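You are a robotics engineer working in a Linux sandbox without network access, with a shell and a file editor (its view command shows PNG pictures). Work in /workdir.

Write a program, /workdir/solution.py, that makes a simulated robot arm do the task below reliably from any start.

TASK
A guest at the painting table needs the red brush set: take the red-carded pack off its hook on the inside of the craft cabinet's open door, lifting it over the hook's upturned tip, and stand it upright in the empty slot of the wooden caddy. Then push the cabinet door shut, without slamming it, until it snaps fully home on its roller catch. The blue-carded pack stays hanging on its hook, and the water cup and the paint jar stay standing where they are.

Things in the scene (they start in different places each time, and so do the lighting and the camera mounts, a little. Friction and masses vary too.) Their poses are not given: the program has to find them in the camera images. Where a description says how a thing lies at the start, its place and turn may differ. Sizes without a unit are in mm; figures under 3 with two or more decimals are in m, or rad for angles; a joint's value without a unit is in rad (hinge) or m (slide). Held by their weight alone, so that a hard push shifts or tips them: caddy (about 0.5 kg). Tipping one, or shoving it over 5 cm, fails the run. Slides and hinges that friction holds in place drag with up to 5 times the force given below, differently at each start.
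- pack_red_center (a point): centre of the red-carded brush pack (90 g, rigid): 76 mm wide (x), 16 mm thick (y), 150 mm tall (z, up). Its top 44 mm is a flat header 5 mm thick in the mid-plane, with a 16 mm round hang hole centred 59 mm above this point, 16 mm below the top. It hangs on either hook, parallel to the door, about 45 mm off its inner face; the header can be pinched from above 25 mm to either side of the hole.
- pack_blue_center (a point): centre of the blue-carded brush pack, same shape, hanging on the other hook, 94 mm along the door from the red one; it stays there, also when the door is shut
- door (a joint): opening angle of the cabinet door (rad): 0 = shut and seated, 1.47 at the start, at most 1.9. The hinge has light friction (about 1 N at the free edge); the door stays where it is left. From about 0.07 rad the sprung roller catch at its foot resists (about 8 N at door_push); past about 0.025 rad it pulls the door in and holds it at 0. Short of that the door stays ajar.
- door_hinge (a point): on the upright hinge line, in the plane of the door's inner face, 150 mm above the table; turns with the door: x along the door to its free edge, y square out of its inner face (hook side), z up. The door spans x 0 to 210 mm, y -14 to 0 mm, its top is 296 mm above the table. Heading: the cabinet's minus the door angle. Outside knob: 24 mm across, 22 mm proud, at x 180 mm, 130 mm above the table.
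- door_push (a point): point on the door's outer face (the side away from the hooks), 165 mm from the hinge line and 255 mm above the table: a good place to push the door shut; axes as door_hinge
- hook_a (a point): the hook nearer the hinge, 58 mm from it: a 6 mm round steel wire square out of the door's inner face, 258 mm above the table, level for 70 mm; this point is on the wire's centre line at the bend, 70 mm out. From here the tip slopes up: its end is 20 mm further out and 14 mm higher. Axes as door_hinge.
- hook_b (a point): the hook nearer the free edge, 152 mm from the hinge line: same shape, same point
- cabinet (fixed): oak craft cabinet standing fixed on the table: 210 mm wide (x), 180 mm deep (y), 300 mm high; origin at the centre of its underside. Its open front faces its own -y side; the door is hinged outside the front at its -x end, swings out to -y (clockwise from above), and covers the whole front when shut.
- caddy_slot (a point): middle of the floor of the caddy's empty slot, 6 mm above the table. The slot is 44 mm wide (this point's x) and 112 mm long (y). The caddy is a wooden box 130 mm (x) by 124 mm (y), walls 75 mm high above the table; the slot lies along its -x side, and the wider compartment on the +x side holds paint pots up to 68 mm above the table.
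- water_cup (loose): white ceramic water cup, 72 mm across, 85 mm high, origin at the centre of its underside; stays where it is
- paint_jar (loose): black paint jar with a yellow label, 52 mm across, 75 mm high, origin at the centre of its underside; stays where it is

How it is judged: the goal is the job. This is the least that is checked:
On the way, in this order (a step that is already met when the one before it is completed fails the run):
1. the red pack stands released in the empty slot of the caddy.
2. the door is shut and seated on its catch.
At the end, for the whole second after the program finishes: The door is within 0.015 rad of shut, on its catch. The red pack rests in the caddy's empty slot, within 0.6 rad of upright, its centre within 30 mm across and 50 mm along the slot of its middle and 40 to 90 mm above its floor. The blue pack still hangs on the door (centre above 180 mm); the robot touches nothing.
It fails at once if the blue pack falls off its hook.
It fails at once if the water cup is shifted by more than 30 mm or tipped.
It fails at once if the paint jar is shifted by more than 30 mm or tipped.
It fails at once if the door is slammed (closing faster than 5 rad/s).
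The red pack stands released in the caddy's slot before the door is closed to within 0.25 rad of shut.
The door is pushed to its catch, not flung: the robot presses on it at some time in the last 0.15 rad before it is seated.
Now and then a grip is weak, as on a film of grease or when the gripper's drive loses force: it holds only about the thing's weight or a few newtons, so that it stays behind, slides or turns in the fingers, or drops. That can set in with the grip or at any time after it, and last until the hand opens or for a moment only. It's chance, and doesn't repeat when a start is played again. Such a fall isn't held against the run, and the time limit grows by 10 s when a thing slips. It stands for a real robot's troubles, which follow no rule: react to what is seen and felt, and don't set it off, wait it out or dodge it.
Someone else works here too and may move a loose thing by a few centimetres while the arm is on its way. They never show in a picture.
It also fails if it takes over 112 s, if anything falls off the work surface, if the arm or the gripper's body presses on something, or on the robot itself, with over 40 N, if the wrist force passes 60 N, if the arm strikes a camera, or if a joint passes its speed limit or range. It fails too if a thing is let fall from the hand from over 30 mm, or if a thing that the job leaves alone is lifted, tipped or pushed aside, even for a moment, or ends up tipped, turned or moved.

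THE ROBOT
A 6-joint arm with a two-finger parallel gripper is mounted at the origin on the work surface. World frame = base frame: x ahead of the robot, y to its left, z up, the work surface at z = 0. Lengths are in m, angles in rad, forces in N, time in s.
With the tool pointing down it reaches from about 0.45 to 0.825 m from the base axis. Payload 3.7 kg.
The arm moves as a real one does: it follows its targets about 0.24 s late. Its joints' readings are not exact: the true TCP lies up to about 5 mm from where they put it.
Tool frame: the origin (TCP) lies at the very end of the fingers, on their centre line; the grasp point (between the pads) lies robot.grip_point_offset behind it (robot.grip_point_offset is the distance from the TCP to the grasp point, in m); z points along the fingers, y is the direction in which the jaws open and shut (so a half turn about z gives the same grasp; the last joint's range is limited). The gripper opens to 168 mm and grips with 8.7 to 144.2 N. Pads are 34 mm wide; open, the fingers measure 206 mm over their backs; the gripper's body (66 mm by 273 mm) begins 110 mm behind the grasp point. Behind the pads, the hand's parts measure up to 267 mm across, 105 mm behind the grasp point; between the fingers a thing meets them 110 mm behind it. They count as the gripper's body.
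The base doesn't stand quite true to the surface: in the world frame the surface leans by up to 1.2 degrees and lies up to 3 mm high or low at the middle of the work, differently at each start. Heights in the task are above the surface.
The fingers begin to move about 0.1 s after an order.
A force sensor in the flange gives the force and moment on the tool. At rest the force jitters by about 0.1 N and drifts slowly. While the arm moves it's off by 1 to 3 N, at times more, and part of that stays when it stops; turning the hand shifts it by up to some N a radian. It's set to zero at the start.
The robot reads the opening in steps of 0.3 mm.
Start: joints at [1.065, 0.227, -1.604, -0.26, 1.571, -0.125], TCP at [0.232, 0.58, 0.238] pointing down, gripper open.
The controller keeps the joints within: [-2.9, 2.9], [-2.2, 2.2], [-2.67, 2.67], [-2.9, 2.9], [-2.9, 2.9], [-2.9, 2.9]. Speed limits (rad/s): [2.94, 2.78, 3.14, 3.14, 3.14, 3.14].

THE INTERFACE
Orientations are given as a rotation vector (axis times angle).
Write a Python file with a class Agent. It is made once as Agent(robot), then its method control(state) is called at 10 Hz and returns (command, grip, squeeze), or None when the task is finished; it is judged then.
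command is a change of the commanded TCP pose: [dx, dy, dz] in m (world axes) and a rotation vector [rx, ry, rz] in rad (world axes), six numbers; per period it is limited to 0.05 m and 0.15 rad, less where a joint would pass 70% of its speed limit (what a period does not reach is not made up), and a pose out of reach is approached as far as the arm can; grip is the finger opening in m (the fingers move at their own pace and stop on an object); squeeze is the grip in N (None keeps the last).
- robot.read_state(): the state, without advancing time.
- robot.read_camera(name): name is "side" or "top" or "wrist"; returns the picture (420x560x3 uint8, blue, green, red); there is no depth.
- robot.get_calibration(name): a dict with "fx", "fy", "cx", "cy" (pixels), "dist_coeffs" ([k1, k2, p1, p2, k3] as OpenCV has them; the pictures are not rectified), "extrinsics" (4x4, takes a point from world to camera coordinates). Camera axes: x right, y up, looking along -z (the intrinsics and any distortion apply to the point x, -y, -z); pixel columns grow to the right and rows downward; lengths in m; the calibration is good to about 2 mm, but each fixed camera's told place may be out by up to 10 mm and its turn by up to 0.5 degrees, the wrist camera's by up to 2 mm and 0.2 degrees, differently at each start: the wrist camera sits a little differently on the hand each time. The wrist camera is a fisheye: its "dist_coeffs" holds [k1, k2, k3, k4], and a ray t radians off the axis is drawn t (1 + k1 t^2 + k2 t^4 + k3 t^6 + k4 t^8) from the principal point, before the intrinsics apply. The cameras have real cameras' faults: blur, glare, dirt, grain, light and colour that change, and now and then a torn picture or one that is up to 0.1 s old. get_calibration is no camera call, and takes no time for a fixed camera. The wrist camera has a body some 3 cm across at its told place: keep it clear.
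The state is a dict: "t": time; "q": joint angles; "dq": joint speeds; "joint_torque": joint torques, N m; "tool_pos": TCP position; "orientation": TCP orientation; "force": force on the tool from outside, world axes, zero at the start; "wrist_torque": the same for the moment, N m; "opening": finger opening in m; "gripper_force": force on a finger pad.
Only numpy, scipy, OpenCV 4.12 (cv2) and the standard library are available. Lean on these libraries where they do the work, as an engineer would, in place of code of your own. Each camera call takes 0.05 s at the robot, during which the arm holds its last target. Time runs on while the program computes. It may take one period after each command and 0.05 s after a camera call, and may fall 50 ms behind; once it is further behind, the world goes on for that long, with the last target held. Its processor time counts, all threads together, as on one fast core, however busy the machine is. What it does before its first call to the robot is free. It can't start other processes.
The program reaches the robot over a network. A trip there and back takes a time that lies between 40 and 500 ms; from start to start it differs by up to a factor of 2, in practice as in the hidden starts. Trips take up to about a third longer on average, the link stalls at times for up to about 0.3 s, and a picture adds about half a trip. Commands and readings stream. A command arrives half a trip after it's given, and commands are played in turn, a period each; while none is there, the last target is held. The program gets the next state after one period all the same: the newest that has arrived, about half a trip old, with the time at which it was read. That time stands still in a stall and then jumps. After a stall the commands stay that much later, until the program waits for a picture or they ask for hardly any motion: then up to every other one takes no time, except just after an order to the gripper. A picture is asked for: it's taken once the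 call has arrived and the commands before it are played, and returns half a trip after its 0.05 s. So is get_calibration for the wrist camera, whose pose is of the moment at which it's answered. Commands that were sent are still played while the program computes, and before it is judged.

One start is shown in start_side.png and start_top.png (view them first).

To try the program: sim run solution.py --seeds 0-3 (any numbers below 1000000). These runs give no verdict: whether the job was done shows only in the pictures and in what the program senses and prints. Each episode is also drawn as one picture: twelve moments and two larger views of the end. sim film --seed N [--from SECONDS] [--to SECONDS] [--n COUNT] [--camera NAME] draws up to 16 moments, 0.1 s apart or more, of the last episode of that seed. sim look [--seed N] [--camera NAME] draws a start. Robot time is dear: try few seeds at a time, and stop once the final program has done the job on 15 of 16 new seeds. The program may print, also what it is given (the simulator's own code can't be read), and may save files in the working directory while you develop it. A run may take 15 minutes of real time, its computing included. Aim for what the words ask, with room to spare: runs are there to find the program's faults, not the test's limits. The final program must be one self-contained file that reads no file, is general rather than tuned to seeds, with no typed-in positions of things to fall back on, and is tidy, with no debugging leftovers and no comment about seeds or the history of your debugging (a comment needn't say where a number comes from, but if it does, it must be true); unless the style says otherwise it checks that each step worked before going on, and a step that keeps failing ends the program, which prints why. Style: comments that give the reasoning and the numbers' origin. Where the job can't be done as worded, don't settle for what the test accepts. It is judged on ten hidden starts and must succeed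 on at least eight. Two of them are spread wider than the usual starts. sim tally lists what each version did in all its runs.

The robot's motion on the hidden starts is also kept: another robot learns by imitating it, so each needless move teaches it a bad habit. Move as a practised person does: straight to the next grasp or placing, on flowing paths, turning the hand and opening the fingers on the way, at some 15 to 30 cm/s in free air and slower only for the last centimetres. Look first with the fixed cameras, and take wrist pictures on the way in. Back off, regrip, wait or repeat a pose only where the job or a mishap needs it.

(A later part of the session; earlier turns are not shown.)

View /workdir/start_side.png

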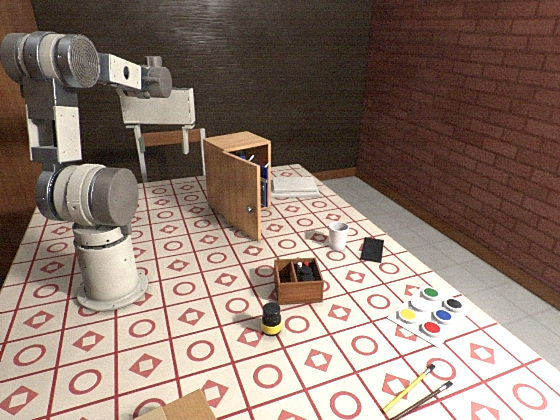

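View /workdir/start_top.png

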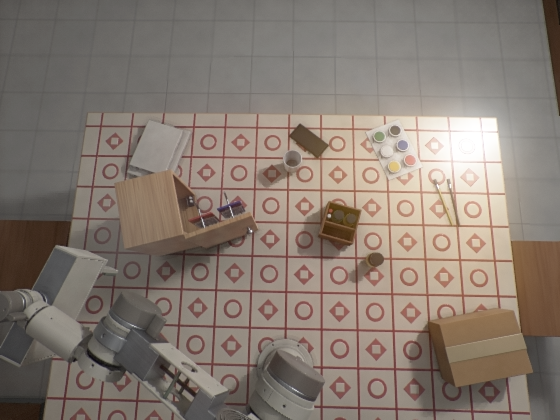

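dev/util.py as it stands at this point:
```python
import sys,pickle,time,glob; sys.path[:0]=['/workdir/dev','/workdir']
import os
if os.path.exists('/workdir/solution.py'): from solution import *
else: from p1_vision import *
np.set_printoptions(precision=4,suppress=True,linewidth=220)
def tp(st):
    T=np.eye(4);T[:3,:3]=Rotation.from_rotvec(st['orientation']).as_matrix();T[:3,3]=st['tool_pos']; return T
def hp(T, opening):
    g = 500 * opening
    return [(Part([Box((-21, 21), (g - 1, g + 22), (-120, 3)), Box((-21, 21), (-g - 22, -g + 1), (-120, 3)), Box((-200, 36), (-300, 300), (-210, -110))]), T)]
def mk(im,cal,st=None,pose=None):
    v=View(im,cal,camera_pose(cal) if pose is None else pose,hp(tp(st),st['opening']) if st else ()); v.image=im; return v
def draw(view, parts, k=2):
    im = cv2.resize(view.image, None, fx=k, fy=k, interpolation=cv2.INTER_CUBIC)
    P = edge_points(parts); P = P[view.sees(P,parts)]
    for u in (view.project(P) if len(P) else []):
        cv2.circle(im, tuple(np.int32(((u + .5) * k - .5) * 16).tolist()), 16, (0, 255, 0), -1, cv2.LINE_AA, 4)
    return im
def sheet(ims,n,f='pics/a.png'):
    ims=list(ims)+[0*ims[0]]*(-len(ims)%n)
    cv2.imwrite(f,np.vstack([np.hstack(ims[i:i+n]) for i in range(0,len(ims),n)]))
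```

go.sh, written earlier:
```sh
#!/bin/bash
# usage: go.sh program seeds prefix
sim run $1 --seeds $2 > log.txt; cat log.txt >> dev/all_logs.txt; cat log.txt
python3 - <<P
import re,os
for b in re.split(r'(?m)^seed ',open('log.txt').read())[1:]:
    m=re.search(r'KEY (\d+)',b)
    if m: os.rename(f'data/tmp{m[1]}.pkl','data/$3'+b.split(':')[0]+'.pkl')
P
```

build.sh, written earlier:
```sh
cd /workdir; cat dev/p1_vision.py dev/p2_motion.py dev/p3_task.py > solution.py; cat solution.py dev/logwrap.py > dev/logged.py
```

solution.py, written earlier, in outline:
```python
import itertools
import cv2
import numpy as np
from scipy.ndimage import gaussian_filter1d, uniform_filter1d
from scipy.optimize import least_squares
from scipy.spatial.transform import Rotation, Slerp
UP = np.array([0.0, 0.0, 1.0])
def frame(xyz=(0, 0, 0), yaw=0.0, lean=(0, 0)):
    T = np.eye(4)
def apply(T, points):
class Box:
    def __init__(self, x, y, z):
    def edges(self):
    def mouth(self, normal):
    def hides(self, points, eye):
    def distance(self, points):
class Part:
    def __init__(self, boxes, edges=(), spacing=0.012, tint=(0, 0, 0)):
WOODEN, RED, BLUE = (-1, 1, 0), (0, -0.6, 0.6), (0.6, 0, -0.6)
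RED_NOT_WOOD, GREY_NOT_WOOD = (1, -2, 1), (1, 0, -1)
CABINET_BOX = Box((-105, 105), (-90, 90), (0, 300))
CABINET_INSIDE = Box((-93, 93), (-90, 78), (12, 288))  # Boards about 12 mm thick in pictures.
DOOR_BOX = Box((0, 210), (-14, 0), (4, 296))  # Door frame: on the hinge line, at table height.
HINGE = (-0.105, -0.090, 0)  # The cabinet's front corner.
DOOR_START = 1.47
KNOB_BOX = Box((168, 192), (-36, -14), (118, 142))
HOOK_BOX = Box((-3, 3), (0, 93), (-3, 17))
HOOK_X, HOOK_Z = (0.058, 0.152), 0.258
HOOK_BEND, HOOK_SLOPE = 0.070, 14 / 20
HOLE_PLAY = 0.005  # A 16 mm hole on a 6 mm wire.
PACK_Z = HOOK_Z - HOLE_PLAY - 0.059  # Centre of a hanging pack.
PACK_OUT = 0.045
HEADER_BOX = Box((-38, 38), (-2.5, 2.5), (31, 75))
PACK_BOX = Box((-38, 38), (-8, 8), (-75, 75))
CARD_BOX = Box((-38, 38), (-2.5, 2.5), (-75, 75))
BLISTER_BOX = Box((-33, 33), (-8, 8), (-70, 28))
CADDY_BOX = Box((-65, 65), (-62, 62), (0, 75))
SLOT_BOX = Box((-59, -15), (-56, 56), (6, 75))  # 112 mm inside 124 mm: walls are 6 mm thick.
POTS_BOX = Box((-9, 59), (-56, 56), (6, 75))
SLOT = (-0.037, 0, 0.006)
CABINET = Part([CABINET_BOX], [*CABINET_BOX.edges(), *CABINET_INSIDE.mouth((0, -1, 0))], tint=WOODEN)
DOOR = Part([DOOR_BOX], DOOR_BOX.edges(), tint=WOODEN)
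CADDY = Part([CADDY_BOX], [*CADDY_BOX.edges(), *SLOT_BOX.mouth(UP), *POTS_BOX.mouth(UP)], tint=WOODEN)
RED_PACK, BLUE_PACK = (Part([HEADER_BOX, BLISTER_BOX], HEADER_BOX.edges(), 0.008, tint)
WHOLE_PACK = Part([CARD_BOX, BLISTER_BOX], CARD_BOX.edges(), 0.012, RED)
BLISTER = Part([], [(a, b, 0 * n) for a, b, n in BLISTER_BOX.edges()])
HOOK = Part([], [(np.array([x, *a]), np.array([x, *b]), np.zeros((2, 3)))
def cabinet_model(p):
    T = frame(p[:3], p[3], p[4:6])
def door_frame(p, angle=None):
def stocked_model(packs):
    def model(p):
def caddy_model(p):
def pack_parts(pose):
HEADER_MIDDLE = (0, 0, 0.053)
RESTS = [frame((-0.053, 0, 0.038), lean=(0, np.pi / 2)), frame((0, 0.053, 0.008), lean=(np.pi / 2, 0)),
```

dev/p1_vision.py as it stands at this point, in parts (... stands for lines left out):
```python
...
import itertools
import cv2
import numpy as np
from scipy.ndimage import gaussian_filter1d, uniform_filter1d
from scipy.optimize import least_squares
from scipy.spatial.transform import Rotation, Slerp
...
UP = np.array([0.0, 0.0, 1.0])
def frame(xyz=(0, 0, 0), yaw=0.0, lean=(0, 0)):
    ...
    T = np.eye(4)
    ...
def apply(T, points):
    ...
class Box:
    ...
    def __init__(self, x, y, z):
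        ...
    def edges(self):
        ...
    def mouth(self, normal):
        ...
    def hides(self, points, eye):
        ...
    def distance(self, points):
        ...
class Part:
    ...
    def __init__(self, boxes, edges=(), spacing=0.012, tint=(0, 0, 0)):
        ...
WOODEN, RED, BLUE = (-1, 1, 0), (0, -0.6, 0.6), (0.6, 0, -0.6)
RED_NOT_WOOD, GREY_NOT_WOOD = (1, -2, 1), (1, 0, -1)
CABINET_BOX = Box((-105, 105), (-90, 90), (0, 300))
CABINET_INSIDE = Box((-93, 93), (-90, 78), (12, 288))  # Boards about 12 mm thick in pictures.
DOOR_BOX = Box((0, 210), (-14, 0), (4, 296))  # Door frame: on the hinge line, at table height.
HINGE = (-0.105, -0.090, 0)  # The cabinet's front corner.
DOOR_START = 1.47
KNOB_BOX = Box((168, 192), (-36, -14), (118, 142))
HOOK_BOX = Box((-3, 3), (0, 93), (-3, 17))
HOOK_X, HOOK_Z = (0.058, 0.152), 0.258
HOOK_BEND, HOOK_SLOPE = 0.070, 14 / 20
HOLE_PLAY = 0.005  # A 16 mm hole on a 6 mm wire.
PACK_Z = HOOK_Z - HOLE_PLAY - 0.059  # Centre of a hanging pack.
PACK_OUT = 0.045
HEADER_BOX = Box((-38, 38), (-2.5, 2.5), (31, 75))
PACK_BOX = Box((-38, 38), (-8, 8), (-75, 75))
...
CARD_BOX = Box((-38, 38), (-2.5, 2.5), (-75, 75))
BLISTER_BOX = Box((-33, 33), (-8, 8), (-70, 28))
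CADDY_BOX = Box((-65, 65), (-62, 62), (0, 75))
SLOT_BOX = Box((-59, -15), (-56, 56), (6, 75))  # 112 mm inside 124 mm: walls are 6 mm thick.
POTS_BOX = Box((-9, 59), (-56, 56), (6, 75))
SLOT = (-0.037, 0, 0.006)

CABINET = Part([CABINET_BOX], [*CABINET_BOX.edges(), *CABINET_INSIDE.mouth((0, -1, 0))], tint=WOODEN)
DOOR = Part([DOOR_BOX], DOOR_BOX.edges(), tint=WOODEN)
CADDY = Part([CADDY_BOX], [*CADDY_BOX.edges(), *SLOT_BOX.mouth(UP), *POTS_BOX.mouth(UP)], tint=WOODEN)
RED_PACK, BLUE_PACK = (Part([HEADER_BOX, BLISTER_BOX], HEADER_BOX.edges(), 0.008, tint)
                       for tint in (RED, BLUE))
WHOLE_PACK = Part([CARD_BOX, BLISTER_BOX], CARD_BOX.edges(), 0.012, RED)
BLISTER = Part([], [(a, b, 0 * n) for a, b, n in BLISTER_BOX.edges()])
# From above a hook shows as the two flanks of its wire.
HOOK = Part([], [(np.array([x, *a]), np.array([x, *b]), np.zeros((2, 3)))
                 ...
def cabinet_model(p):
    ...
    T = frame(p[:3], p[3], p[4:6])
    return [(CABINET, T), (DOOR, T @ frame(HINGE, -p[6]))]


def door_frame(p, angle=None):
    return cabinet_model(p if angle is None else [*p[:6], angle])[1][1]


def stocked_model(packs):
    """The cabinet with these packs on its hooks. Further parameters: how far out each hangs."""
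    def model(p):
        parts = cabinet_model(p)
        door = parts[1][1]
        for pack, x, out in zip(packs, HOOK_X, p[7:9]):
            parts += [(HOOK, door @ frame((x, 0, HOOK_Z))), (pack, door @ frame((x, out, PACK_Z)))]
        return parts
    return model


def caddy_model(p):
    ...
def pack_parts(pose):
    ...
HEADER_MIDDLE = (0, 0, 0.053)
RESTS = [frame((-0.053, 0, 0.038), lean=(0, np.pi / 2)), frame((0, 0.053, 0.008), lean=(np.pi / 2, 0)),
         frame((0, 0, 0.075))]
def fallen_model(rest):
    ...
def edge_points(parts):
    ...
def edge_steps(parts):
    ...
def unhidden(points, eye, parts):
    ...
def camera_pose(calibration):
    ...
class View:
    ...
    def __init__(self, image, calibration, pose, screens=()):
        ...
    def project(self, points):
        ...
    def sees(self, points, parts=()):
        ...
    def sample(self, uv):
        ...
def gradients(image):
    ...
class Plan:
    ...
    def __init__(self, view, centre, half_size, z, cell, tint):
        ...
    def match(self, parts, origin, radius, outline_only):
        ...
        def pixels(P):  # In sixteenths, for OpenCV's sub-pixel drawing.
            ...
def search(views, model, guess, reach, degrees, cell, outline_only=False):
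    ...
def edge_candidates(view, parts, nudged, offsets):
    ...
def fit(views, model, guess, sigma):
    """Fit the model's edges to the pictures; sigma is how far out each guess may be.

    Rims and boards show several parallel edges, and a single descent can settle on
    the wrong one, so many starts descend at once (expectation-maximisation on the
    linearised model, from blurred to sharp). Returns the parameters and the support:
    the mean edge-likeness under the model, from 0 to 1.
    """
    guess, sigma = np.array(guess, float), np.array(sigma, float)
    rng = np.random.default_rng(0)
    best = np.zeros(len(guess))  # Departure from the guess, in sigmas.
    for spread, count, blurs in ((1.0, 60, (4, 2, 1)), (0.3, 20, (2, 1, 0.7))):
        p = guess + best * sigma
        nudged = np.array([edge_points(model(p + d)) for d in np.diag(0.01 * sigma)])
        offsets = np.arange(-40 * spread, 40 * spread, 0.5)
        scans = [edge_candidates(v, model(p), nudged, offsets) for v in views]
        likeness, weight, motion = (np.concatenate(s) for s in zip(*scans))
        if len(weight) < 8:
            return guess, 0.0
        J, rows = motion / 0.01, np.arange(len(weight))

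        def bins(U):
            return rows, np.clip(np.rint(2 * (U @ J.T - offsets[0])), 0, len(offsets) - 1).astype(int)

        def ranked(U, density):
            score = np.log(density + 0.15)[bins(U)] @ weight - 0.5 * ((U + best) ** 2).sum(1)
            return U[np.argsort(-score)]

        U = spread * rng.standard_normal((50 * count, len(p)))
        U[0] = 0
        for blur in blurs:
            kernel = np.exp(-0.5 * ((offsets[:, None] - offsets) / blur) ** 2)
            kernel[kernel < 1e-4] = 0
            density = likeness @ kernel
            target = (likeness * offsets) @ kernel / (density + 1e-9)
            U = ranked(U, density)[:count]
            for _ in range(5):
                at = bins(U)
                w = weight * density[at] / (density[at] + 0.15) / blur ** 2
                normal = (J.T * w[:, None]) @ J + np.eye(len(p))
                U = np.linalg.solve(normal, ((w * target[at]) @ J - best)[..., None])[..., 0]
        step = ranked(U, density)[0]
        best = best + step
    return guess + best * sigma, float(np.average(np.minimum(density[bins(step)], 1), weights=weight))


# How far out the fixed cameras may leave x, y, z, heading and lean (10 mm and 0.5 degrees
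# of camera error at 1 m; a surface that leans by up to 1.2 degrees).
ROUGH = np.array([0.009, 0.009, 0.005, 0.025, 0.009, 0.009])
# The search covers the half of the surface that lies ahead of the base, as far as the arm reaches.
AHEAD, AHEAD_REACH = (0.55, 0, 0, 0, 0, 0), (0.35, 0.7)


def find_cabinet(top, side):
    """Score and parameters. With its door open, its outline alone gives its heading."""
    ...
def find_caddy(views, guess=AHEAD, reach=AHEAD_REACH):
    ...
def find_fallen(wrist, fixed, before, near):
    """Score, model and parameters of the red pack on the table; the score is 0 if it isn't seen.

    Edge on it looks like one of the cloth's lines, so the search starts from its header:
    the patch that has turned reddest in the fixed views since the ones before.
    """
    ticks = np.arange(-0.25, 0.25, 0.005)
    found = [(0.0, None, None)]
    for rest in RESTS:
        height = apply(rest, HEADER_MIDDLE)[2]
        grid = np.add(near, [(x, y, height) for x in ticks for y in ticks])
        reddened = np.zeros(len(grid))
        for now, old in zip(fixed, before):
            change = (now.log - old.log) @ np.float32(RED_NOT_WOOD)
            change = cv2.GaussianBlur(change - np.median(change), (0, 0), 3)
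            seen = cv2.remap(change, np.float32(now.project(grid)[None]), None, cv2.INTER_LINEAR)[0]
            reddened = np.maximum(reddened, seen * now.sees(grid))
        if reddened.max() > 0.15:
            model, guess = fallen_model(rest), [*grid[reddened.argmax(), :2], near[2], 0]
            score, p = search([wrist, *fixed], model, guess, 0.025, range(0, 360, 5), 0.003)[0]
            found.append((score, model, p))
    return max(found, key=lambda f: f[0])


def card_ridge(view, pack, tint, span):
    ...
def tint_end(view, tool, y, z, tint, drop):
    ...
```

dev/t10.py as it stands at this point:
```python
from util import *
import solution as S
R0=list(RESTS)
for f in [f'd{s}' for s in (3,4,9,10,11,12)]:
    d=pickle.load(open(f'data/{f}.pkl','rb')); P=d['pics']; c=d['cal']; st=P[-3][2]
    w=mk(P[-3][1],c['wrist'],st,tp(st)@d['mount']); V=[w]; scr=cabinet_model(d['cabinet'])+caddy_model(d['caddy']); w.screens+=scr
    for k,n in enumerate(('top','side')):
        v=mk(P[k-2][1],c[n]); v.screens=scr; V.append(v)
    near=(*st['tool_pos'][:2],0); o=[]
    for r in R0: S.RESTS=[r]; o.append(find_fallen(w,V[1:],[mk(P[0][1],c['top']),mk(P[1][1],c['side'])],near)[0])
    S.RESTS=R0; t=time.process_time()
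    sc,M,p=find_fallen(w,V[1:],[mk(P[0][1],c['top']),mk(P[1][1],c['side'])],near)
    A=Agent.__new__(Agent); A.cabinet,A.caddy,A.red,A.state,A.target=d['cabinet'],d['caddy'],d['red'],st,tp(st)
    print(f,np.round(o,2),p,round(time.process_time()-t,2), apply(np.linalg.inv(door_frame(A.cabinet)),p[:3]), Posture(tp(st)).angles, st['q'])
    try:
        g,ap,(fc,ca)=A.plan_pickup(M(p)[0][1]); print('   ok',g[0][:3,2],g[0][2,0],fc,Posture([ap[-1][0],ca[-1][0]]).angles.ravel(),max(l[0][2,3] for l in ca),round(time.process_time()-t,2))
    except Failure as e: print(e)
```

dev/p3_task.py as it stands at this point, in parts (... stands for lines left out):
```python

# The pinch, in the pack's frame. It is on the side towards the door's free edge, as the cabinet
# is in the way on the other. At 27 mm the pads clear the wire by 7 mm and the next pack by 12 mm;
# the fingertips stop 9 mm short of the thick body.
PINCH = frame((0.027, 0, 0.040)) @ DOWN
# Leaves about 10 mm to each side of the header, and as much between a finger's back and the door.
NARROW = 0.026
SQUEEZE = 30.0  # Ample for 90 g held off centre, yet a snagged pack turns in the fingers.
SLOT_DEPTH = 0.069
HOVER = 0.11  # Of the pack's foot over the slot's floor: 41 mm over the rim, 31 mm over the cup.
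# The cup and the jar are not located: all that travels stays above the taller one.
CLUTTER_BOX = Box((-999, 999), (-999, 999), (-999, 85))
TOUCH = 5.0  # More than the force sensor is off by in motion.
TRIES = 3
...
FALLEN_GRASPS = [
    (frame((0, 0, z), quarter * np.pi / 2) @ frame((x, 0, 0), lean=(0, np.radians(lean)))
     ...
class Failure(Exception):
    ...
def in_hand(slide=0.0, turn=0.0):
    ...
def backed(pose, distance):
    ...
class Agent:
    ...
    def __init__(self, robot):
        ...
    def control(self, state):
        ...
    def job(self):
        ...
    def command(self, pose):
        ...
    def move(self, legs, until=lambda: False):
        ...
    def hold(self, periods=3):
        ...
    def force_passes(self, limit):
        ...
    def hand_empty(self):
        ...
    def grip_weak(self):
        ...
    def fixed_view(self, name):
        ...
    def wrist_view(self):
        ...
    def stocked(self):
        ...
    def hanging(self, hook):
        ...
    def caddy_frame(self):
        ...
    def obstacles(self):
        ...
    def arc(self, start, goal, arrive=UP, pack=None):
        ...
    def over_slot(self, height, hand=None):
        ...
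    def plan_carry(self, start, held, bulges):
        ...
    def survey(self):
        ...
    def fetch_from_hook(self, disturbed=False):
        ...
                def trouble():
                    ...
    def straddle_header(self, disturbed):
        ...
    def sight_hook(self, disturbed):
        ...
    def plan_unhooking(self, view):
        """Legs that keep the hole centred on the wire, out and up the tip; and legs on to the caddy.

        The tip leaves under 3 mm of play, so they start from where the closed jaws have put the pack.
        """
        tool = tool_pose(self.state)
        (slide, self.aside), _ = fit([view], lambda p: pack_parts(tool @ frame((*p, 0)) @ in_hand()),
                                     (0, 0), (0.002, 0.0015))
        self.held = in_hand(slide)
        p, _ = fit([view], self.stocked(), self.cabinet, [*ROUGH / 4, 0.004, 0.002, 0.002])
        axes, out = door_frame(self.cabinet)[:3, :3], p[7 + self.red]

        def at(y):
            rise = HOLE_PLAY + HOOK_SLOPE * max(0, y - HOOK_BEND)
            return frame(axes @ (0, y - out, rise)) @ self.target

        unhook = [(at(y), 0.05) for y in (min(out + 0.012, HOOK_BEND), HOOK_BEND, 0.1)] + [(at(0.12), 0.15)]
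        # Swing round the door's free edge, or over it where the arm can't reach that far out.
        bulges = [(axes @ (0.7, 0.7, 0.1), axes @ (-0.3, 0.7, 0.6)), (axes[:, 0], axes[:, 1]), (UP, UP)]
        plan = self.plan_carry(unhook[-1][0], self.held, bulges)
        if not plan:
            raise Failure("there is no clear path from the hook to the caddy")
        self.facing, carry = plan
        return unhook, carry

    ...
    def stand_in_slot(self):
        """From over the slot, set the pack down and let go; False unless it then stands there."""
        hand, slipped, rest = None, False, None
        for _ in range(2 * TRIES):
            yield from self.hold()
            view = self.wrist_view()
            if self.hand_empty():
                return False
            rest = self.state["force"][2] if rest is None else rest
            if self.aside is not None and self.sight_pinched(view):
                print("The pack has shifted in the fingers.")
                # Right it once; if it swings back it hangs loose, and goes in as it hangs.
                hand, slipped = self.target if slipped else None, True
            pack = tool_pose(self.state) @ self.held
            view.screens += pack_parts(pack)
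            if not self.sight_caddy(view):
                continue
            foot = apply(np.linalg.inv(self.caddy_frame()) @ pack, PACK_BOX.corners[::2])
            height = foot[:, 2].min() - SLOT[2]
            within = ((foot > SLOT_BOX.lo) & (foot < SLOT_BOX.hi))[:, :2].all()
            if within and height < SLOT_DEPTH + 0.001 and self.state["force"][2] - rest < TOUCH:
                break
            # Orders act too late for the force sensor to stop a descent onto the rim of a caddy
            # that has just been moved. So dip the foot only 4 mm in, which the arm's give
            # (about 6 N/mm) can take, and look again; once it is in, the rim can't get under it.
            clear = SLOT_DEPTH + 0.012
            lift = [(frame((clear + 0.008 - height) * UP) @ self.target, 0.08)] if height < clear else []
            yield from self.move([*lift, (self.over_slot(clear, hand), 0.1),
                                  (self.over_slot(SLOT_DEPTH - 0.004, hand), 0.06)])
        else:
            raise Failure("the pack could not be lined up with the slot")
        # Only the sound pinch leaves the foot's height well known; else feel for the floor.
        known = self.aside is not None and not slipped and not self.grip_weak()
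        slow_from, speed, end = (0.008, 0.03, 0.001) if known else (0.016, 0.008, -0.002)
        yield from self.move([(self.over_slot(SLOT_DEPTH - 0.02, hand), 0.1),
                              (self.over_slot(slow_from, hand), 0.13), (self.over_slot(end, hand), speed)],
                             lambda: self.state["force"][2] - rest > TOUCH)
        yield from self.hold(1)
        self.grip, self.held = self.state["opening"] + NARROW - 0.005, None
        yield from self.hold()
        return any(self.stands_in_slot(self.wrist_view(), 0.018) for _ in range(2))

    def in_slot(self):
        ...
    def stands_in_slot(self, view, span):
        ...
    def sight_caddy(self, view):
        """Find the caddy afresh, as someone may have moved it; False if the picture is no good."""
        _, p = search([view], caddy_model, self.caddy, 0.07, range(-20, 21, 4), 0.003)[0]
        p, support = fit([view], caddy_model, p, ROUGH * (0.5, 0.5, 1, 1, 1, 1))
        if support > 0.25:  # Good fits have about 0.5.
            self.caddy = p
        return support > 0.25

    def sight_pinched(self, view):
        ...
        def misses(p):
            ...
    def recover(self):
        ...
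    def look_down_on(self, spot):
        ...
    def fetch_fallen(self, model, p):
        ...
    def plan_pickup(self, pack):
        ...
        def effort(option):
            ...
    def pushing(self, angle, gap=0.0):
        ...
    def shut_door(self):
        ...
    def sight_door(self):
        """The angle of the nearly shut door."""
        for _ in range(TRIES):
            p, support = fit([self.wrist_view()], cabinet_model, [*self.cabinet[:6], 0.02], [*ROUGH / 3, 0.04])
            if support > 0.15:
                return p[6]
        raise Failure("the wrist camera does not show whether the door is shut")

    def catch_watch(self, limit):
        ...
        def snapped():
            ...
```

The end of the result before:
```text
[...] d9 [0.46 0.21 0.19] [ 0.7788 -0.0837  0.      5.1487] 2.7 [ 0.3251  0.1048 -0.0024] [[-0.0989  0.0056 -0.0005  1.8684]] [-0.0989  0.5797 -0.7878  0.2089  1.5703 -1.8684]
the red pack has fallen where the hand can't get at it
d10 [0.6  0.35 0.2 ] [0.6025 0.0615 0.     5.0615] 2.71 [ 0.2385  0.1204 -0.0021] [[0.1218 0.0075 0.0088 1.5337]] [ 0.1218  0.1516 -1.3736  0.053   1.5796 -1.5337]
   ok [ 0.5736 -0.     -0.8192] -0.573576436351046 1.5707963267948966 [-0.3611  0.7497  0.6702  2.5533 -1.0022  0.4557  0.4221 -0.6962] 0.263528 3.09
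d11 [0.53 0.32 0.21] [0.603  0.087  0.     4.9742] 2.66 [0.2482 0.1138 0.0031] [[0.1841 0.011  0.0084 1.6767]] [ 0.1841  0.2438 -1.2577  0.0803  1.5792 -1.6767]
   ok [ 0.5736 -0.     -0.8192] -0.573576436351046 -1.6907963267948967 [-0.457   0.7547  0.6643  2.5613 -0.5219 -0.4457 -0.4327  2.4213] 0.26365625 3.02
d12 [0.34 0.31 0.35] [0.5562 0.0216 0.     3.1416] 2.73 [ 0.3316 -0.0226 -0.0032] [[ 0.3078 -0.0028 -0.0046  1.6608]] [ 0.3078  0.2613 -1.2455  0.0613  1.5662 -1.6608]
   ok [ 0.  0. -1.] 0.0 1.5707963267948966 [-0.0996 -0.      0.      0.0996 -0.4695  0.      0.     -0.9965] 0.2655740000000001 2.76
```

```bash
cd /workdir; python3 - <<'E'
s=open('dev/p1_vision.py').read()
s=s.replace('''            found.append((score, model, p))
    return max(found''','''            # Seen from above, a pack on its foot is so short a line that it matches too easily.
            found.append((score * (0.7 if rest[2, 2] > 0.5 else 1), model, p))
    return max(found''')
open('dev/p1_vision.py','w').write(s)
E
sed -i 's/for s in (3,4,9,10,11,12)/for s in (12,)/' dev/t10.py; sh dev/build.sh; OPENBLAS_NUM_THREADS=1 python3 dev/t10.py; (cat dev/logged.py dev/drop.py; echo DROP_AT=0.065) > dev/dropped.py; dev/go.sh dev/dropped.py 10-11 d; dev/go.sh dev/logged.py 2 a;  dev/go.sh dev/logged.py 9 a
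```

```text
d12 [0.34 0.31 0.24] [0.6222 0.1686 0.     5.3233] 3.06 [ 0.2456  0.1137 -0.0026] [[ 0.3078 -0.0028 -0.0046  1.6608]] [ 0.3078  0.2613 -1.2455  0.0613  1.5662 -1.6608]
   ok [ 0.5736 -0.     -0.8192] -0.573576436351046 1.5707963267948966 [-0.1527  0.7791  0.6332  2.6018 -0.6937  0.4649  0.4118 -0.6736] 0.263528 3.38
seed 10: ran (48.86 s, 4.97 s of it while the program computed)
  peaks (forces smoothed over 0.04 s; joint_speed as a share of its limit): {'wrist_N': 11.23, 'joint_speed': 0.29}
  printed:
       fit 1 cabinet_model [ 0.5143  0.3652  0.0012  0.1616 -0.0003  0.002   1.4694] 0.47
    KEY 1453084992
       fit 2 model [0.5147 0.3661 0.0063 0.1602 0.009  0.0108 1.4706 0.0481 0.047 ] 0.46
       fit 3 <lambda> [ 0.001  -0.0018] 0.33
       fit 3 model [0.5152 0.3666 0.007  0.1603 0.0083 0.0098 1.4718 0.0462 0.047 ] 0.5
    The red pack is not in the hand; looking for it.
       fit 7 <lambda> [ 0.6005  0.0852 -0.001   5.1066] 0.33
       fit 8 caddy_model [ 0.5129 -0.3537 -0.0008 -0.2102 -0.0016  0.011 ] 0.56
       fit 9 caddy_model [ 0.5143 -0.3523  0.0012 -0.1976  0.0001  0.014 ] 0.52
       fit 11 cabinet_model [0.5145 0.3668 0.0066 0.1617 0.0079 0.0111 0.0018] 0.4
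    Done: the red pack stands in the caddy and the door is shut.
seed 11: ran (43.58 s, 4.94 s of it while the program computed)
  peaks (forces smoothed over 0.04 s; joint_speed as a share of its limit): {'wrist_N': 32.9, 'joint_speed': 0.32}
  printed:
       fit 1 cabinet_model [ 0.5061  0.3996 -0.0018  0.1853  0.0007  0.0002  1.4822] 0.43
    KEY 3001940091
       fit 2 model [ 0.5249  0.403  -0.0015  0.176   0.0055 -0.0143  1.4775  0.0461  0.0445] 0.4
       fit 3 <lambda> [0.0002 0.0002] 0.31
       fit 3 model [ 0.5258  0.4029 -0.0007  0.1663  0.0044 -0.0152  1.4753  0.0473  0.0445] 0.41
    The red pack is not in the hand; looking for it.
       fit 7 <lambda> [ 0.6075  0.0823 -0.004   5.0097] 0.32
       fit 8 caddy_model [ 0.4973 -0.3231  0.0002  0.3276 -0.0044 -0.0035] 0.49
       fit 9 caddy_model [ 0.4989 -0.3219  0.0008  0.3339 -0.0044 -0.0085] 0.49
       fit 11 cabinet_model [ 0.5248  0.4048 -0.003   0.1667  0.0041 -0.014   0.0121] 0.4
    Done: the red pack stands in the caddy and the door is shut.
seed 10 drawn, picture: /workdir/pics/film_44_10.png
seed 11 drawn, picture: /workdir/pics/film_44_11.png
2 run
seed 2: ran (28.92 s, 0.93 s of it while the program computed)
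  peaks (forces smoothed over 0.04 s; joint_speed as a share of its limit): {'wrist_N': 24.08, 'joint_speed': 0.32}; upsets: ['caddy was moved 19 mm at 13.4 s']
  printed:
       fit 1 cabinet_model [ 0.5384  0.2875  0.0019 -0.0207  0.0009 -0.0011  1.4759] 0.5
    KEY 1982433481
       fit 2 model [ 0.5376  0.2885  0.0062 -0.0241  0.0141 -0.0107  1.4725  0.0466  0.0464] 0.4
       fit 3 <lambda> [-0.0002  0.0001] 0.33
       fit 3 model [ 0.5377  0.289   0.0079 -0.0241  0.0143 -0.0096  1.4734  0.046   0.046 ] 0.37
    The pack has shifted in the fingers.
       fit 4 caddy_model [ 0.6496 -0.2653 -0.0008 -0.1167  0.0077 -0.004 ] 0.53
       fit 5 caddy_model [ 0.6665 -0.2713 -0.0008 -0.1132  0.0105 -0.0149] 0.52
       fit 6 caddy_model [ 0.6667 -0.2711 -0.002  -0.1155  0.0091 -0.0192] 0.53
       fit 8 cabinet_model [ 0.5366  0.291   0.0059 -0.027   0.0141 -0.011   0.0169] 0.34
    Done: the red pack stands in the caddy and the door is shut.
seed 2 drawn, picture: /workdir/pics/film_45_2.png
1 run
seed 9: ran (28.95 s, 0.98 s of it while the program computed)
  peaks (forces smoothed over 0.04 s; joint_speed as a share of its limit): {'wrist_N': 13.4, 'joint_speed': 0.26}; upsets: ['caddy was moved 22 mm at 15.0 s']
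  printed:
       fit 1 cabinet_model [ 0.6078  0.28   -0.001   0.3723 -0.      0.001   1.4534] 0.46
    KEY 1703620296
       fit 2 model [ 0.6015  0.2779  0.0016  0.3719 -0.0023  0.0085  1.4668  0.0456  0.0471] 0.36
       fit 3 <lambda> [-0.0002  0.0004] 0.29
       fit 3 model [ 0.602   0.2786  0.0023  0.3703 -0.0038  0.0108  1.4733  0.0445  0.0478] 0.32
       fit 4 caddy_model [ 0.4929 -0.3603  0.0057 -0.1615 -0.0115 -0.0014] 0.49
       fit 5 caddy_model [ 0.4746 -0.3701  0.0068 -0.1605 -0.005  -0.0044] 0.47
       fit 6 caddy_model [ 0.4748 -0.37    0.0062 -0.1617 -0.0018 -0.008 ] 0.55
       fit 8 cabinet_model [ 0.6012  0.279   0.0003  0.3699 -0.0017  0.0088  0.0017] 0.41
    Done: the red pack stands in the caddy and the door is shut.
seed 9 drawn, picture: /workdir/pics/film_46_9.png
1 run
```

```bash
cd /workdir; cat > dev/rep.py <<'E'
from util import *
np.set_printoptions(precision=1)
ims=[]
for f in sys.argv[1:]:
    d=pickle.load(open(f'data/{f}.pkl','rb')); P=[p for p in d['pics'] if p[0]=='wrist']; L=d['log']
    t=np.array([l[0]['t'] for l in L]); F=np.array([np.linalg.norm(l[0]['force']) for l in L]); tp_=[0]+[p[2]['t'] for p in P]
    print(f,' '.join('%.1f:%.0fN'%(b,F[(t>=a)&(t<=b)].max(initial=0)) for a,b in zip(tp_,tp_[1:])),'gf',[round(p[2]['gripper_force']) for p in P])
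    for p in P[-5:]:
        im=np.uint8(255*(p[1][30:310,120:440]/255)**.7); cv2.putText(im,'%s %.1f'%(f,p[2]['t']),(3,18),0,.6,(0,255,0),2); ims.append(im)
sheet(ims,5)
E
python3 dev/rep.py d10 d11 a2 a9
```

View /workdir/pics/a.png

View /workdir/pics/film_44_11.png

```text
d10 5.2:4N 7.6:2N 12.8:8N 20.5:2N 31.1:4N 33.1:3N 37.3:3N 47.4:12N gf [0, 30, 0, 0, 30, 30, 0, 0]
d11 4.8:3N 7.2:2N 12.0:5N 19.2:5N 27.9:5N 29.7:1N 33.6:33N 42.2:13N gf [0, 30, 0, 0, 30, 30, 0, 0]
a2 5.5:2N 8.1:1N 12.0:3N 14.0:2N 16.1:19N 20.1:19N 27.4:14N gf [0, 30, 30, 30, 30, 0, 0]
a9 6.1:3N 8.7:2N 13.5:4N 15.6:2N 18.0:7N 20.3:2N 27.4:12N gf [0, 30, 30, 30, 30, 0, 0]
```

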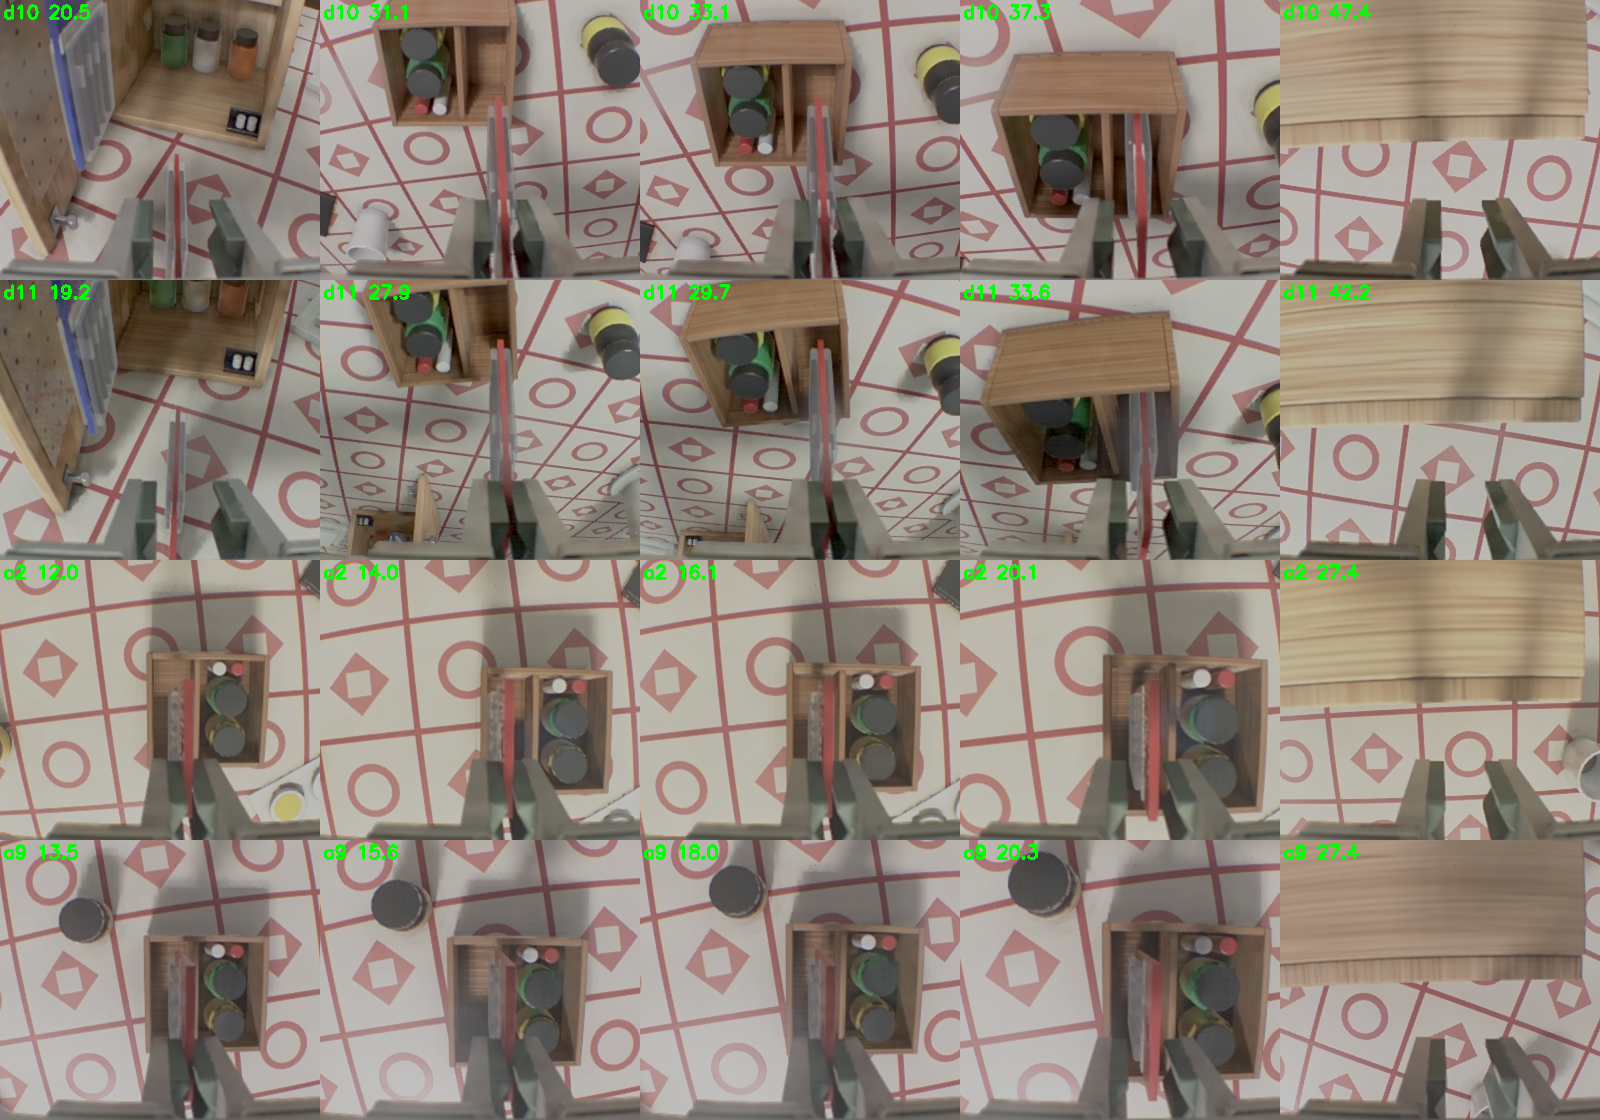

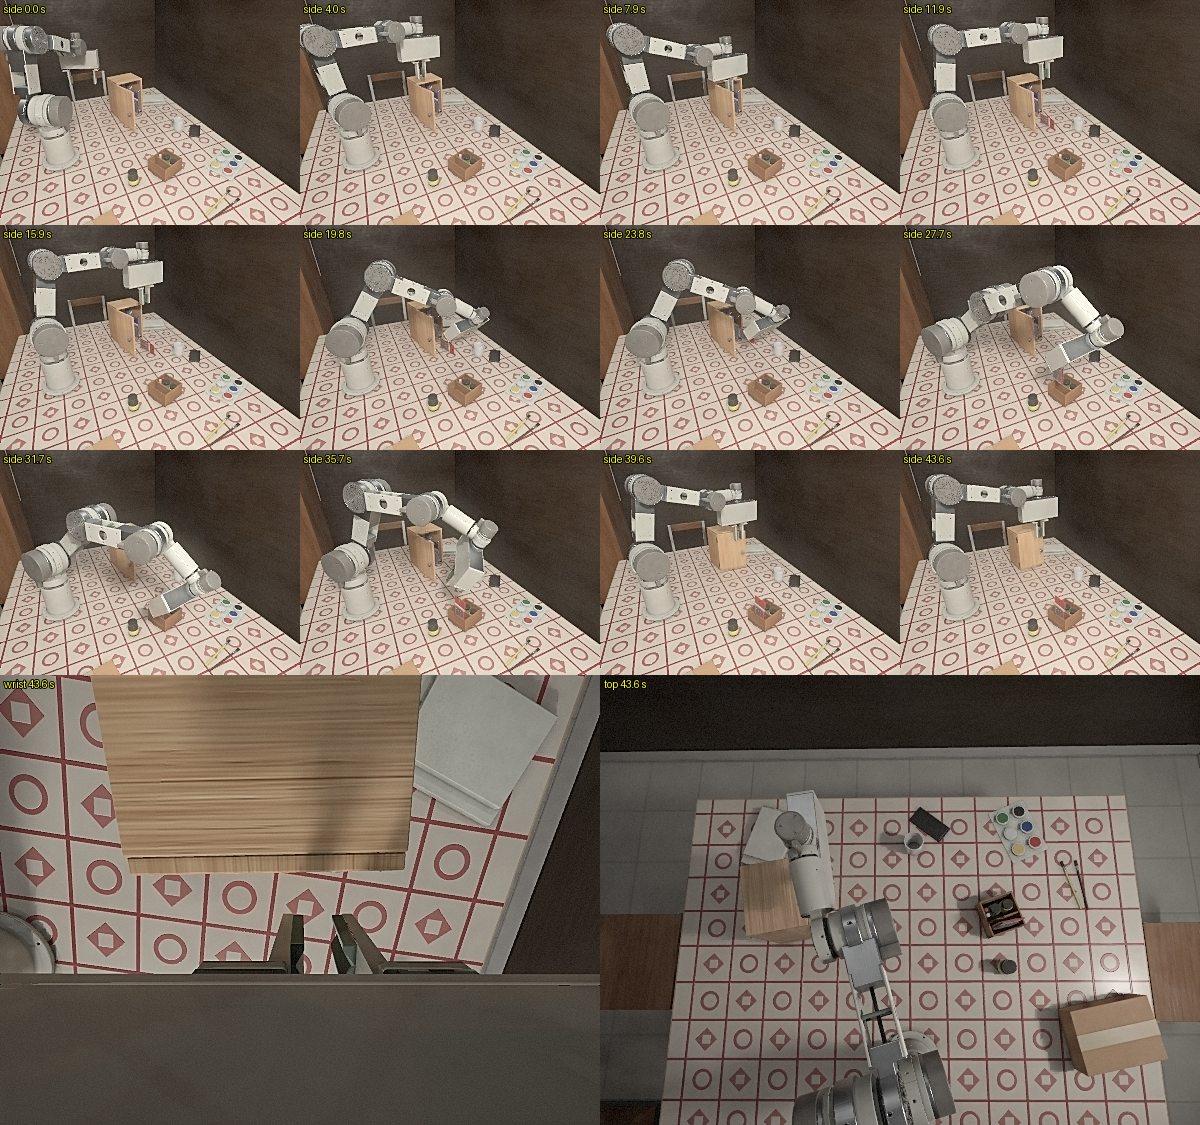

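```bash
cd /workdir; cat > dev/t12.py <<'E'
from util import *
import solution as S
rng=np.random.default_rng(1)
OUT=Part([DOOR_BOX],[e for e in DOOR_BOX.edges() if e[0][1]<0],tint=WOODEN)
def m2(p):
    a,b=cabinet_model(p); return [a,(OUT,b[1])]
for f in [f'a{i}' for i in range(10)]+['d10','d11','d12']:
    d=pickle.load(open(f'data/{f}.pkl','rb')); P=d['pics']; c=d['cal']
    W=lambda i:mk(P[i][1],c['wrist'],P[i][2],tp(P[i][2])@d['mount'])
    v=W(2); ref=d['fits'][1][2][0]; g0=d['fits'][1][1]; r=d['red']; M=stocked_model((BLUE_PACK,RED_PACK) if r else (RED_PACK,BLUE_PACK))
    pos=lambda p:apply(door_frame(p),(HOOK_X[r],p[7+r],.25))
    o=[];t=time.process_time()
    for a in np.arange(8)*np.pi/4:
        g=g0.copy(); g[:2]+=(pos(ref)-pos(g0))[:2]+.024*np.array([np.cos(a),np.sin(a)]); g[3]+=rng.normal()*.01
        p,q=fit([v],M,g,[*ROUGH,.008,.004,.004]); o.append('%.0f/%.2f'%(np.linalg.norm(pos(p)-pos(ref))*1e3,q))
    print(f,((pos(ref)-pos(g0))*1e3).round(),*o,round((time.process_time()-t)/8,2),end=' door ')
    if f!='d12':
        i=max(i for i in range(len(P)) if P[i][0]=='wrist')
        for k in ([i,10] if f=='a1' else [i]): print([round(float(fit([W(k)],m,[*d['cabinet'][:6],.02],[*ROUGH/3,.04])[0][6]),3) for m in (cabinet_model,m2)],end='')
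    print()
if len(sys.argv)>1:
  np.set_printoptions(precision=1)
  for f,a,b in(('d11',30.8,34),('a2',13.8,15),('a2',17.2,20.3)):
    d=pickle.load(open(f'data/{f}.pkl','rb'))
    for st,T,g in d['log']:
        if a<st['t']<b: print(f,'%.2f %.1f %.1f'%(st['t'],st['tool_pos'][2]*1e3,T[2,3]*1e3),st['force'],g)
E
OPENBLAS_NUM_THREADS=1 python3 dev/t12.py 1
```

```text
a0 [-4.  0.  5.] 1/0.33 1/0.33 1/0.33 1/0.33 13/0.32 12/0.32 1/0.32 12/0.32 0.04 door [0.011, 0.006]
a1 [ 4. -9.  3.] 1/0.46 1/0.45 5/0.32 1/0.40 1/0.44 1/0.45 1/0.48 1/0.44 0.02 door [0.002, 0.002][0.039, 0.037]
a2 [-2. -2.  1.] 0/0.40 0/0.41 0/0.40 0/0.40 0/0.40 0/0.41 0/0.40 0/0.42 0.03 door [0.017, 0.009]
a3 [ 57. 213.   5.] 17/0.12 33/0.11 19/0.11 20/0.13 29/0.18 42/0.21 39/0.17 29/0.12 0.02 door [-0.007, -0.007]
a4 [ 22. 102.   5.] 31/0.15 7/0.15 47/0.14 30/0.18 28/0.18 40/0.19 40/0.18 11/0.15 0.03 door [0.012, 0.007]
a5 [ 56. 214.   7.] 29/0.13 29/0.12 30/0.11 29/0.16 25/0.16 28/0.17 42/0.19 37/0.17 0.02 door [-0.008, -0.008]
a6 [ 34. 214.   7.] 29/0.14 36/0.16 26/0.10 27/0.10 30/0.18 34/0.19 41/0.21 41/0.16 0.02 door [0.013, 0.015]
a7 [38. 94.  8.] 13/0.15 20/0.12 17/0.20 17/0.19 23/0.19 32/0.18 46/0.18 13/0.14 0.03 door [0.002, 0.001]
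a8 [ 58. 210.   4.] 24/0.15 45/0.19 30/0.10 36/0.16 30/0.16 29/0.18 34/0.20 24/0.13 0.02 door [0.013, 0.003]
a9 [-4. -2.  3.] 0/0.36 0/0.36 0/0.36 0/0.36 0/0.36 0/0.36 0/0.36 0/0.37 0.03 door [0.002, 0.001]
d10 [ 5. -1.  4.] 2/0.49 1/0.36 4/0.35 3/0.35 0/0.46 1/0.43 0/0.46 1/0.45 0.02 door [0.002, 0.001]
d11 [15.  3. -1.] 1/0.42 0/0.41 0/0.43 1/0.37 0/0.42 6/0.40 0/0.43 0/0.43 0.02 door [0.012, 0.009]
d12 [ 3. -4.  2.] 0/0.45 1/0.40 1/0.39 0/0.42 0/0.42 0/0.45 0/0.45 0/0.43 0.02 door 
d11 30.86 155.8 142.9 [-0.5  0.1 -0.8] 0.0
d11 30.92 152.7 142.1 [ 0.3 -0.2 -0.8] 0.0
d11 31.00 149.7 141.3 [ 0.2 -0.2 -0.7] 0.0
d11 31.13 147.1 140.5 [ 0.2  0.2 -0.5] 0.0
d11 31.25 145.7 139.7 [-0.1 -0.3 -0.8] 0.0
d11 31.34 144.8 138.9 [-0.  -0.1 -0.3] 0.0
d11 31.47 143.7 138.1 [ 0.1  0.5 -0.3] 0.0
d11 31.53 143.2 137.3 [-0.1  0.5 -0.3] 0.0
d11 31.65 142.3 136.5 [ 0.3  0.  -0.4] 0.0
d11 31.75 141.5 135.7 [ 0.4  0.3 -0. ] 0.0
d11 31.87 140.6 134.9 [ 0.7  0.1 -0.3] 0.0
d11 31.97 139.9 134.1 [ 0.7 -0.1 -0.3] 0.0
d11 32.06 139.2 133.3 [ 0.3  0.3 -0.3] 0.0
d11 32.17 138.3 132.5 [ 0.3 -0.3 -0.3] 0.0
d11 32.27 137.4 131.7 [ 0.3 -0.2 -0.4] 0.0
d11 32.37 136.5 130.9 [ 0.1 -0.5 -0.3] 0.0
d11 32.47 135.7 130.3 [-0.1  0.3 -0.4] 0.0
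d11 32.56 134.9 129.8 [-0.2 -0.1 -0.6] 0.0
d11 32.65 134.2 129.6 [ 0.3 -0.1 -0.1] 0.0
d11 32.75 133.4 129.6 [ 0.3  0.  -0.1] 0.0
d11 32.87 132.5 129.6 [-0.6  0.9  6.3] 0.0
d11 32.93 132.5 129.6 [-2.1  1.7 17.3] 0.025863999999999998
d11 33.07 132.4 129.6 [-4.6  3.  28.8] 0.025863999999999998
d11 33.13 132.4 129.6 [-4.6  3.  30.5] 0.025863999999999998
d11 33.26 132.3 131.0 [-5.2  3.3 32.6] 0.025863999999999998
d11 33.77 130.4 135.0 [0.1 0.2 0.4] 0.025863999999999998
d11 33.86 130.4 141.7 [ 0.5 -0.1  0.7] 0.025863999999999998
d11 33.98 130.4 151.5 [0.4 0.2 0.7] 0.025863999999999998
a2 14.18 189.5 189.1 [-1.6 -1.3 18.6] 0.0
a2 14.28 189.5 193.6 [-1.5 -1.4 18.5] 0.0
a2 14.42 189.5 197.7 [-1.3 -1.2 18.5] 0.0
a2 14.51 189.5 199.9 [-1.5 -1.2 18.5] 0.0
a2 14.59 189.5 198.7 [-1.4 -1.2 18.5] 0.0
a2 14.72 189.6 194.5 [-0.8 -2.  17.3] 0.0
a2 14.82 190.0 190.2 [ 0.2 -1.   2.4] 0.0
a2 14.86 190.3 186.9 [-0.4  0.  -1.5] 0.0
a2 14.93 191.9 185.0 [-1.   0.7 -2.5] 0.0
a2 17.27 152.8 129.6 [ 0.5  0.3 -0.8] 0.0
a2 17.39 144.8 128.8 [ 0.4  0.1 -1.1] 0.0
a2 17.48 139.7 128.0 [ 0.3 -0.7 -2.2] 0.0
a2 17.57 135.5 127.2 [ 0.3  0.1 -1.4] 0.0
a2 17.67 133.6 126.4 [ 0.  -0.1 -1.2] 0.0
a2 17.76 132.6 125.6 [ 0.3  0.1 -0.7] 0.0
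a2 17.88 131.5 124.8 [-0.   0.  -0.8] 0.0
a2 17.99 130.3 124.0 [-0.1 -0.  -0.5] 0.0
a2 18.08 129.4 123.2 [ 0.4  0.1 -0.3] 0.0
a2 18.19 128.4 122.4 [ 0.7  0.1 -0.3] 0.0
a2 18.30 127.5 121.6 [ 0.2  0.5 -0.1] 0.0
a2 18.37 127.0 120.8 [ 0.1  0.4 -0. ] 0.0
a2 18.40 126.7 120.0 [ 0.1  0.4 -0.5] 0.0
a2 18.57 125.3 119.2 [ 0.   0.5 -1. ] 0.0
a2 18.70 124.3 118.4 [ 0.2 -0.3 -0.5] 0.0
a2 18.78 123.6 117.6 [ 0.3  0.5 -0.7] 0.0
a2 18.85 123.1 116.9 [ 0.4  0.3 -0.8] 0.0
a2 18.95 122.2 116.5 [ 0.2  0.8 -0.9] 0.0
a2 18.97 122.1 116.2 [ 0.1  0.8 -0.9] 0.0
a2 19.18 120.9 116.2 [-0.9  0.3  4.3] 0.0
a2 19.29 120.7 116.2 [-1.5 -0.   9.7] 0.025863999999999998
a2 19.34 120.7 116.2 [-1.7  0.1 12. ] 0.025863999999999998
a2 19.43 120.6 116.2 [-2.2  0.8 15.3] 0.025863999999999998
a2 19.50 120.6 118.2 [-2.6  1.8 18.4] 0.025863999999999998
a2 20.19 116.0 123.8 [ 0.3  0.1 -0.4] 0.025863999999999998
```

```bash
cd /workdir; python3 - <<'E'
s=open('dev/p1_vision.py').read()
s=s.replace("((1.0, 60, (4, 2, 1)), (0.3, 20, (2, 1, 0.7)))","((1.0, 150, (4, 2, 1)), (0.25, 40, (2, 1, 0.7)))").replace("-40 * spread, 40 * spread","-64 * spread, 64 * spread").replace("[0.009, 0.009, 0.005, 0.025,","[0.012, 0.012, 0.005, 0.02,")
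s=s.replace('''CADDY = Part(''','''DOOR_OUTSIDE = Part([DOOR_BOX], [edge for edge in DOOR_BOX.edges() if edge[0][1] < 0], tint=WOODEN)
CADDY = Part(''')
s=s.replace('''def stocked_model''','''def shut_model(p):
    """Without the door's inner edges, lest the two sides of the dark seam be taken for a gap."""
    return [cabinet_model(p)[0], (DOOR_OUTSIDE, door_frame(p))]


def stocked_model''')
open('dev/p1_vision.py','w').write(s)
s=open('dev/p3_task.py').read()
s=s.replace("fit([self.wrist_view()], cabinet_model, [*self.cabinet[:6], 0.02], [*ROUGH / 3","fit([self.wrist_view()], shut_model, [*self.cabinet[:6], 0.02], [*ROUGH / 4")
s=s.replace("SQUEEZE = 30.0  # Ample for 90 g held off centre, yet a snagged pack turns in the fingers.","SQUEEZE = 20.0  # Ample for 90 g held off centre, yet a pack that snags gives way in the fingers.")
s=s.replace("(0.008, 0.03, 0.001) if known else (0.016, 0.008, -0.002)","(0.008, 0.03, 0.002) if known else (0.016, 0.007, 0.004)")
s=s.replace('''        yield from self.move([(self.over_slot(SLOT_DEPTH - 0.02, hand), 0.1),
                              (self.over_slot(slow_from, hand), 0.13), (self.over_slot(end, hand), speed)],
                             lambda: self.state["force"][2] - rest > TOUCH)
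        yield from self.hold(1)
''','''        legs = [(self.over_slot(height, hand), pace)
                for height, pace in ((SLOT_DEPTH - 0.02, 0.1), (slow_from, 0.13), (end, speed))]
        if (yield from self.move(legs, lambda: self.state["force"][2] - rest > TOUCH)):
            yield from self.hold(2)
''')
s=s.replace("ROUGH * (0.5, 0.5, 1, 1, 1, 1)","ROUGH * (0.3, 0.3, 1, 1.5, 1, 1)").replace("[*ROUGH / 4, 0.004,","[*ROUGH / 5, 0.004,")
open('dev/p3_task.py','w').write(s)
s=open('dev/t12.py').read()
s=s.replace("    pos=lambda","    ref=fit([v],M,g0,[*ROUGH,.008,.004,.004])[0]\n    pos=lambda")
open('dev/t12.py','w').write(s)
E
sh dev/build.sh; OPENBLAS_NUM_THREADS=1 python3 dev/t12.py
```

```text
a0 [-4. -1.  5.] 0/0.33 0/0.32 0/0.33 0/0.32 0/0.32 13/0.32 0/0.32 13/0.32 0.06 door [0.011, 0.007]
a1 [ 5. -9.  3.] 0/0.45 0/0.44 0/0.40 0/0.40 0/0.43 0/0.44 0/0.45 1/0.44 0.04 door [0.002, 0.002][0.041, 0.037]
a2 [-2. -2.  1.] 0/0.40 0/0.41 0/0.41 0/0.41 0/0.41 0/0.40 0/0.40 0/0.40 0.07 door [0.017, 0.009]
a3 [3. 7. 3.] 0/0.40 0/0.39 0/0.38 0/0.39 0/0.39 0/0.39 0/0.41 0/0.39 0.06 door [-0.007, -0.007]
a4 [8. 1. 5.] 0/0.45 0/0.49 0/0.48 0/0.45 0/0.48 0/0.49 0/0.46 0/0.45 0.04 door [0.012, 0.007]
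a5 [4. 6. 3.] 0/0.37 0/0.36 0/0.37 0/0.37 0/0.37 0/0.37 0/0.37 0/0.37 0.06 door [-0.008, -0.008]
a6 [5. 3. 7.] 0/0.36 1/0.36 0/0.36 0/0.36 1/0.37 1/0.36 1/0.36 0/0.37 0.06 door [0.013, 0.016]
a7 [3. 2. 5.] 1/0.42 0/0.42 0/0.42 0/0.42 0/0.44 0/0.41 0/0.43 1/0.40 0.04 door [0.001, 0.001]
a8 [0. 6. 4.] 0/0.39 0/0.38 0/0.38 0/0.39 0/0.38 0/0.39 0/0.38 0/0.38 0.07 door [0.013, 0.003]
a9 [-4. -2.  3.] 0/0.36 0/0.36 0/0.36 0/0.36 0/0.36 0/0.37 0/0.37 0/0.37 0.06 door [0.002, 0.001]
d10 [ 5. -1.  4.] 2/0.49 1/0.38 1/0.35 3/0.35 0/0.45 1/0.43 0/0.46 0/0.46 0.04 door [0.002, 0.011]
d11 [15.  3. -1.] 0/0.39 0/0.42 1/0.43 1/0.37 0/0.42 0/0.41 0/0.39 0/0.43 0.04 door [0.013, 0.009]
d12 [ 3. -4.  2.] 0/0.44 0/0.40 0/0.42 0/0.42 0/0.42 0/0.44 0/0.45 0/0.44 0.04 door
```

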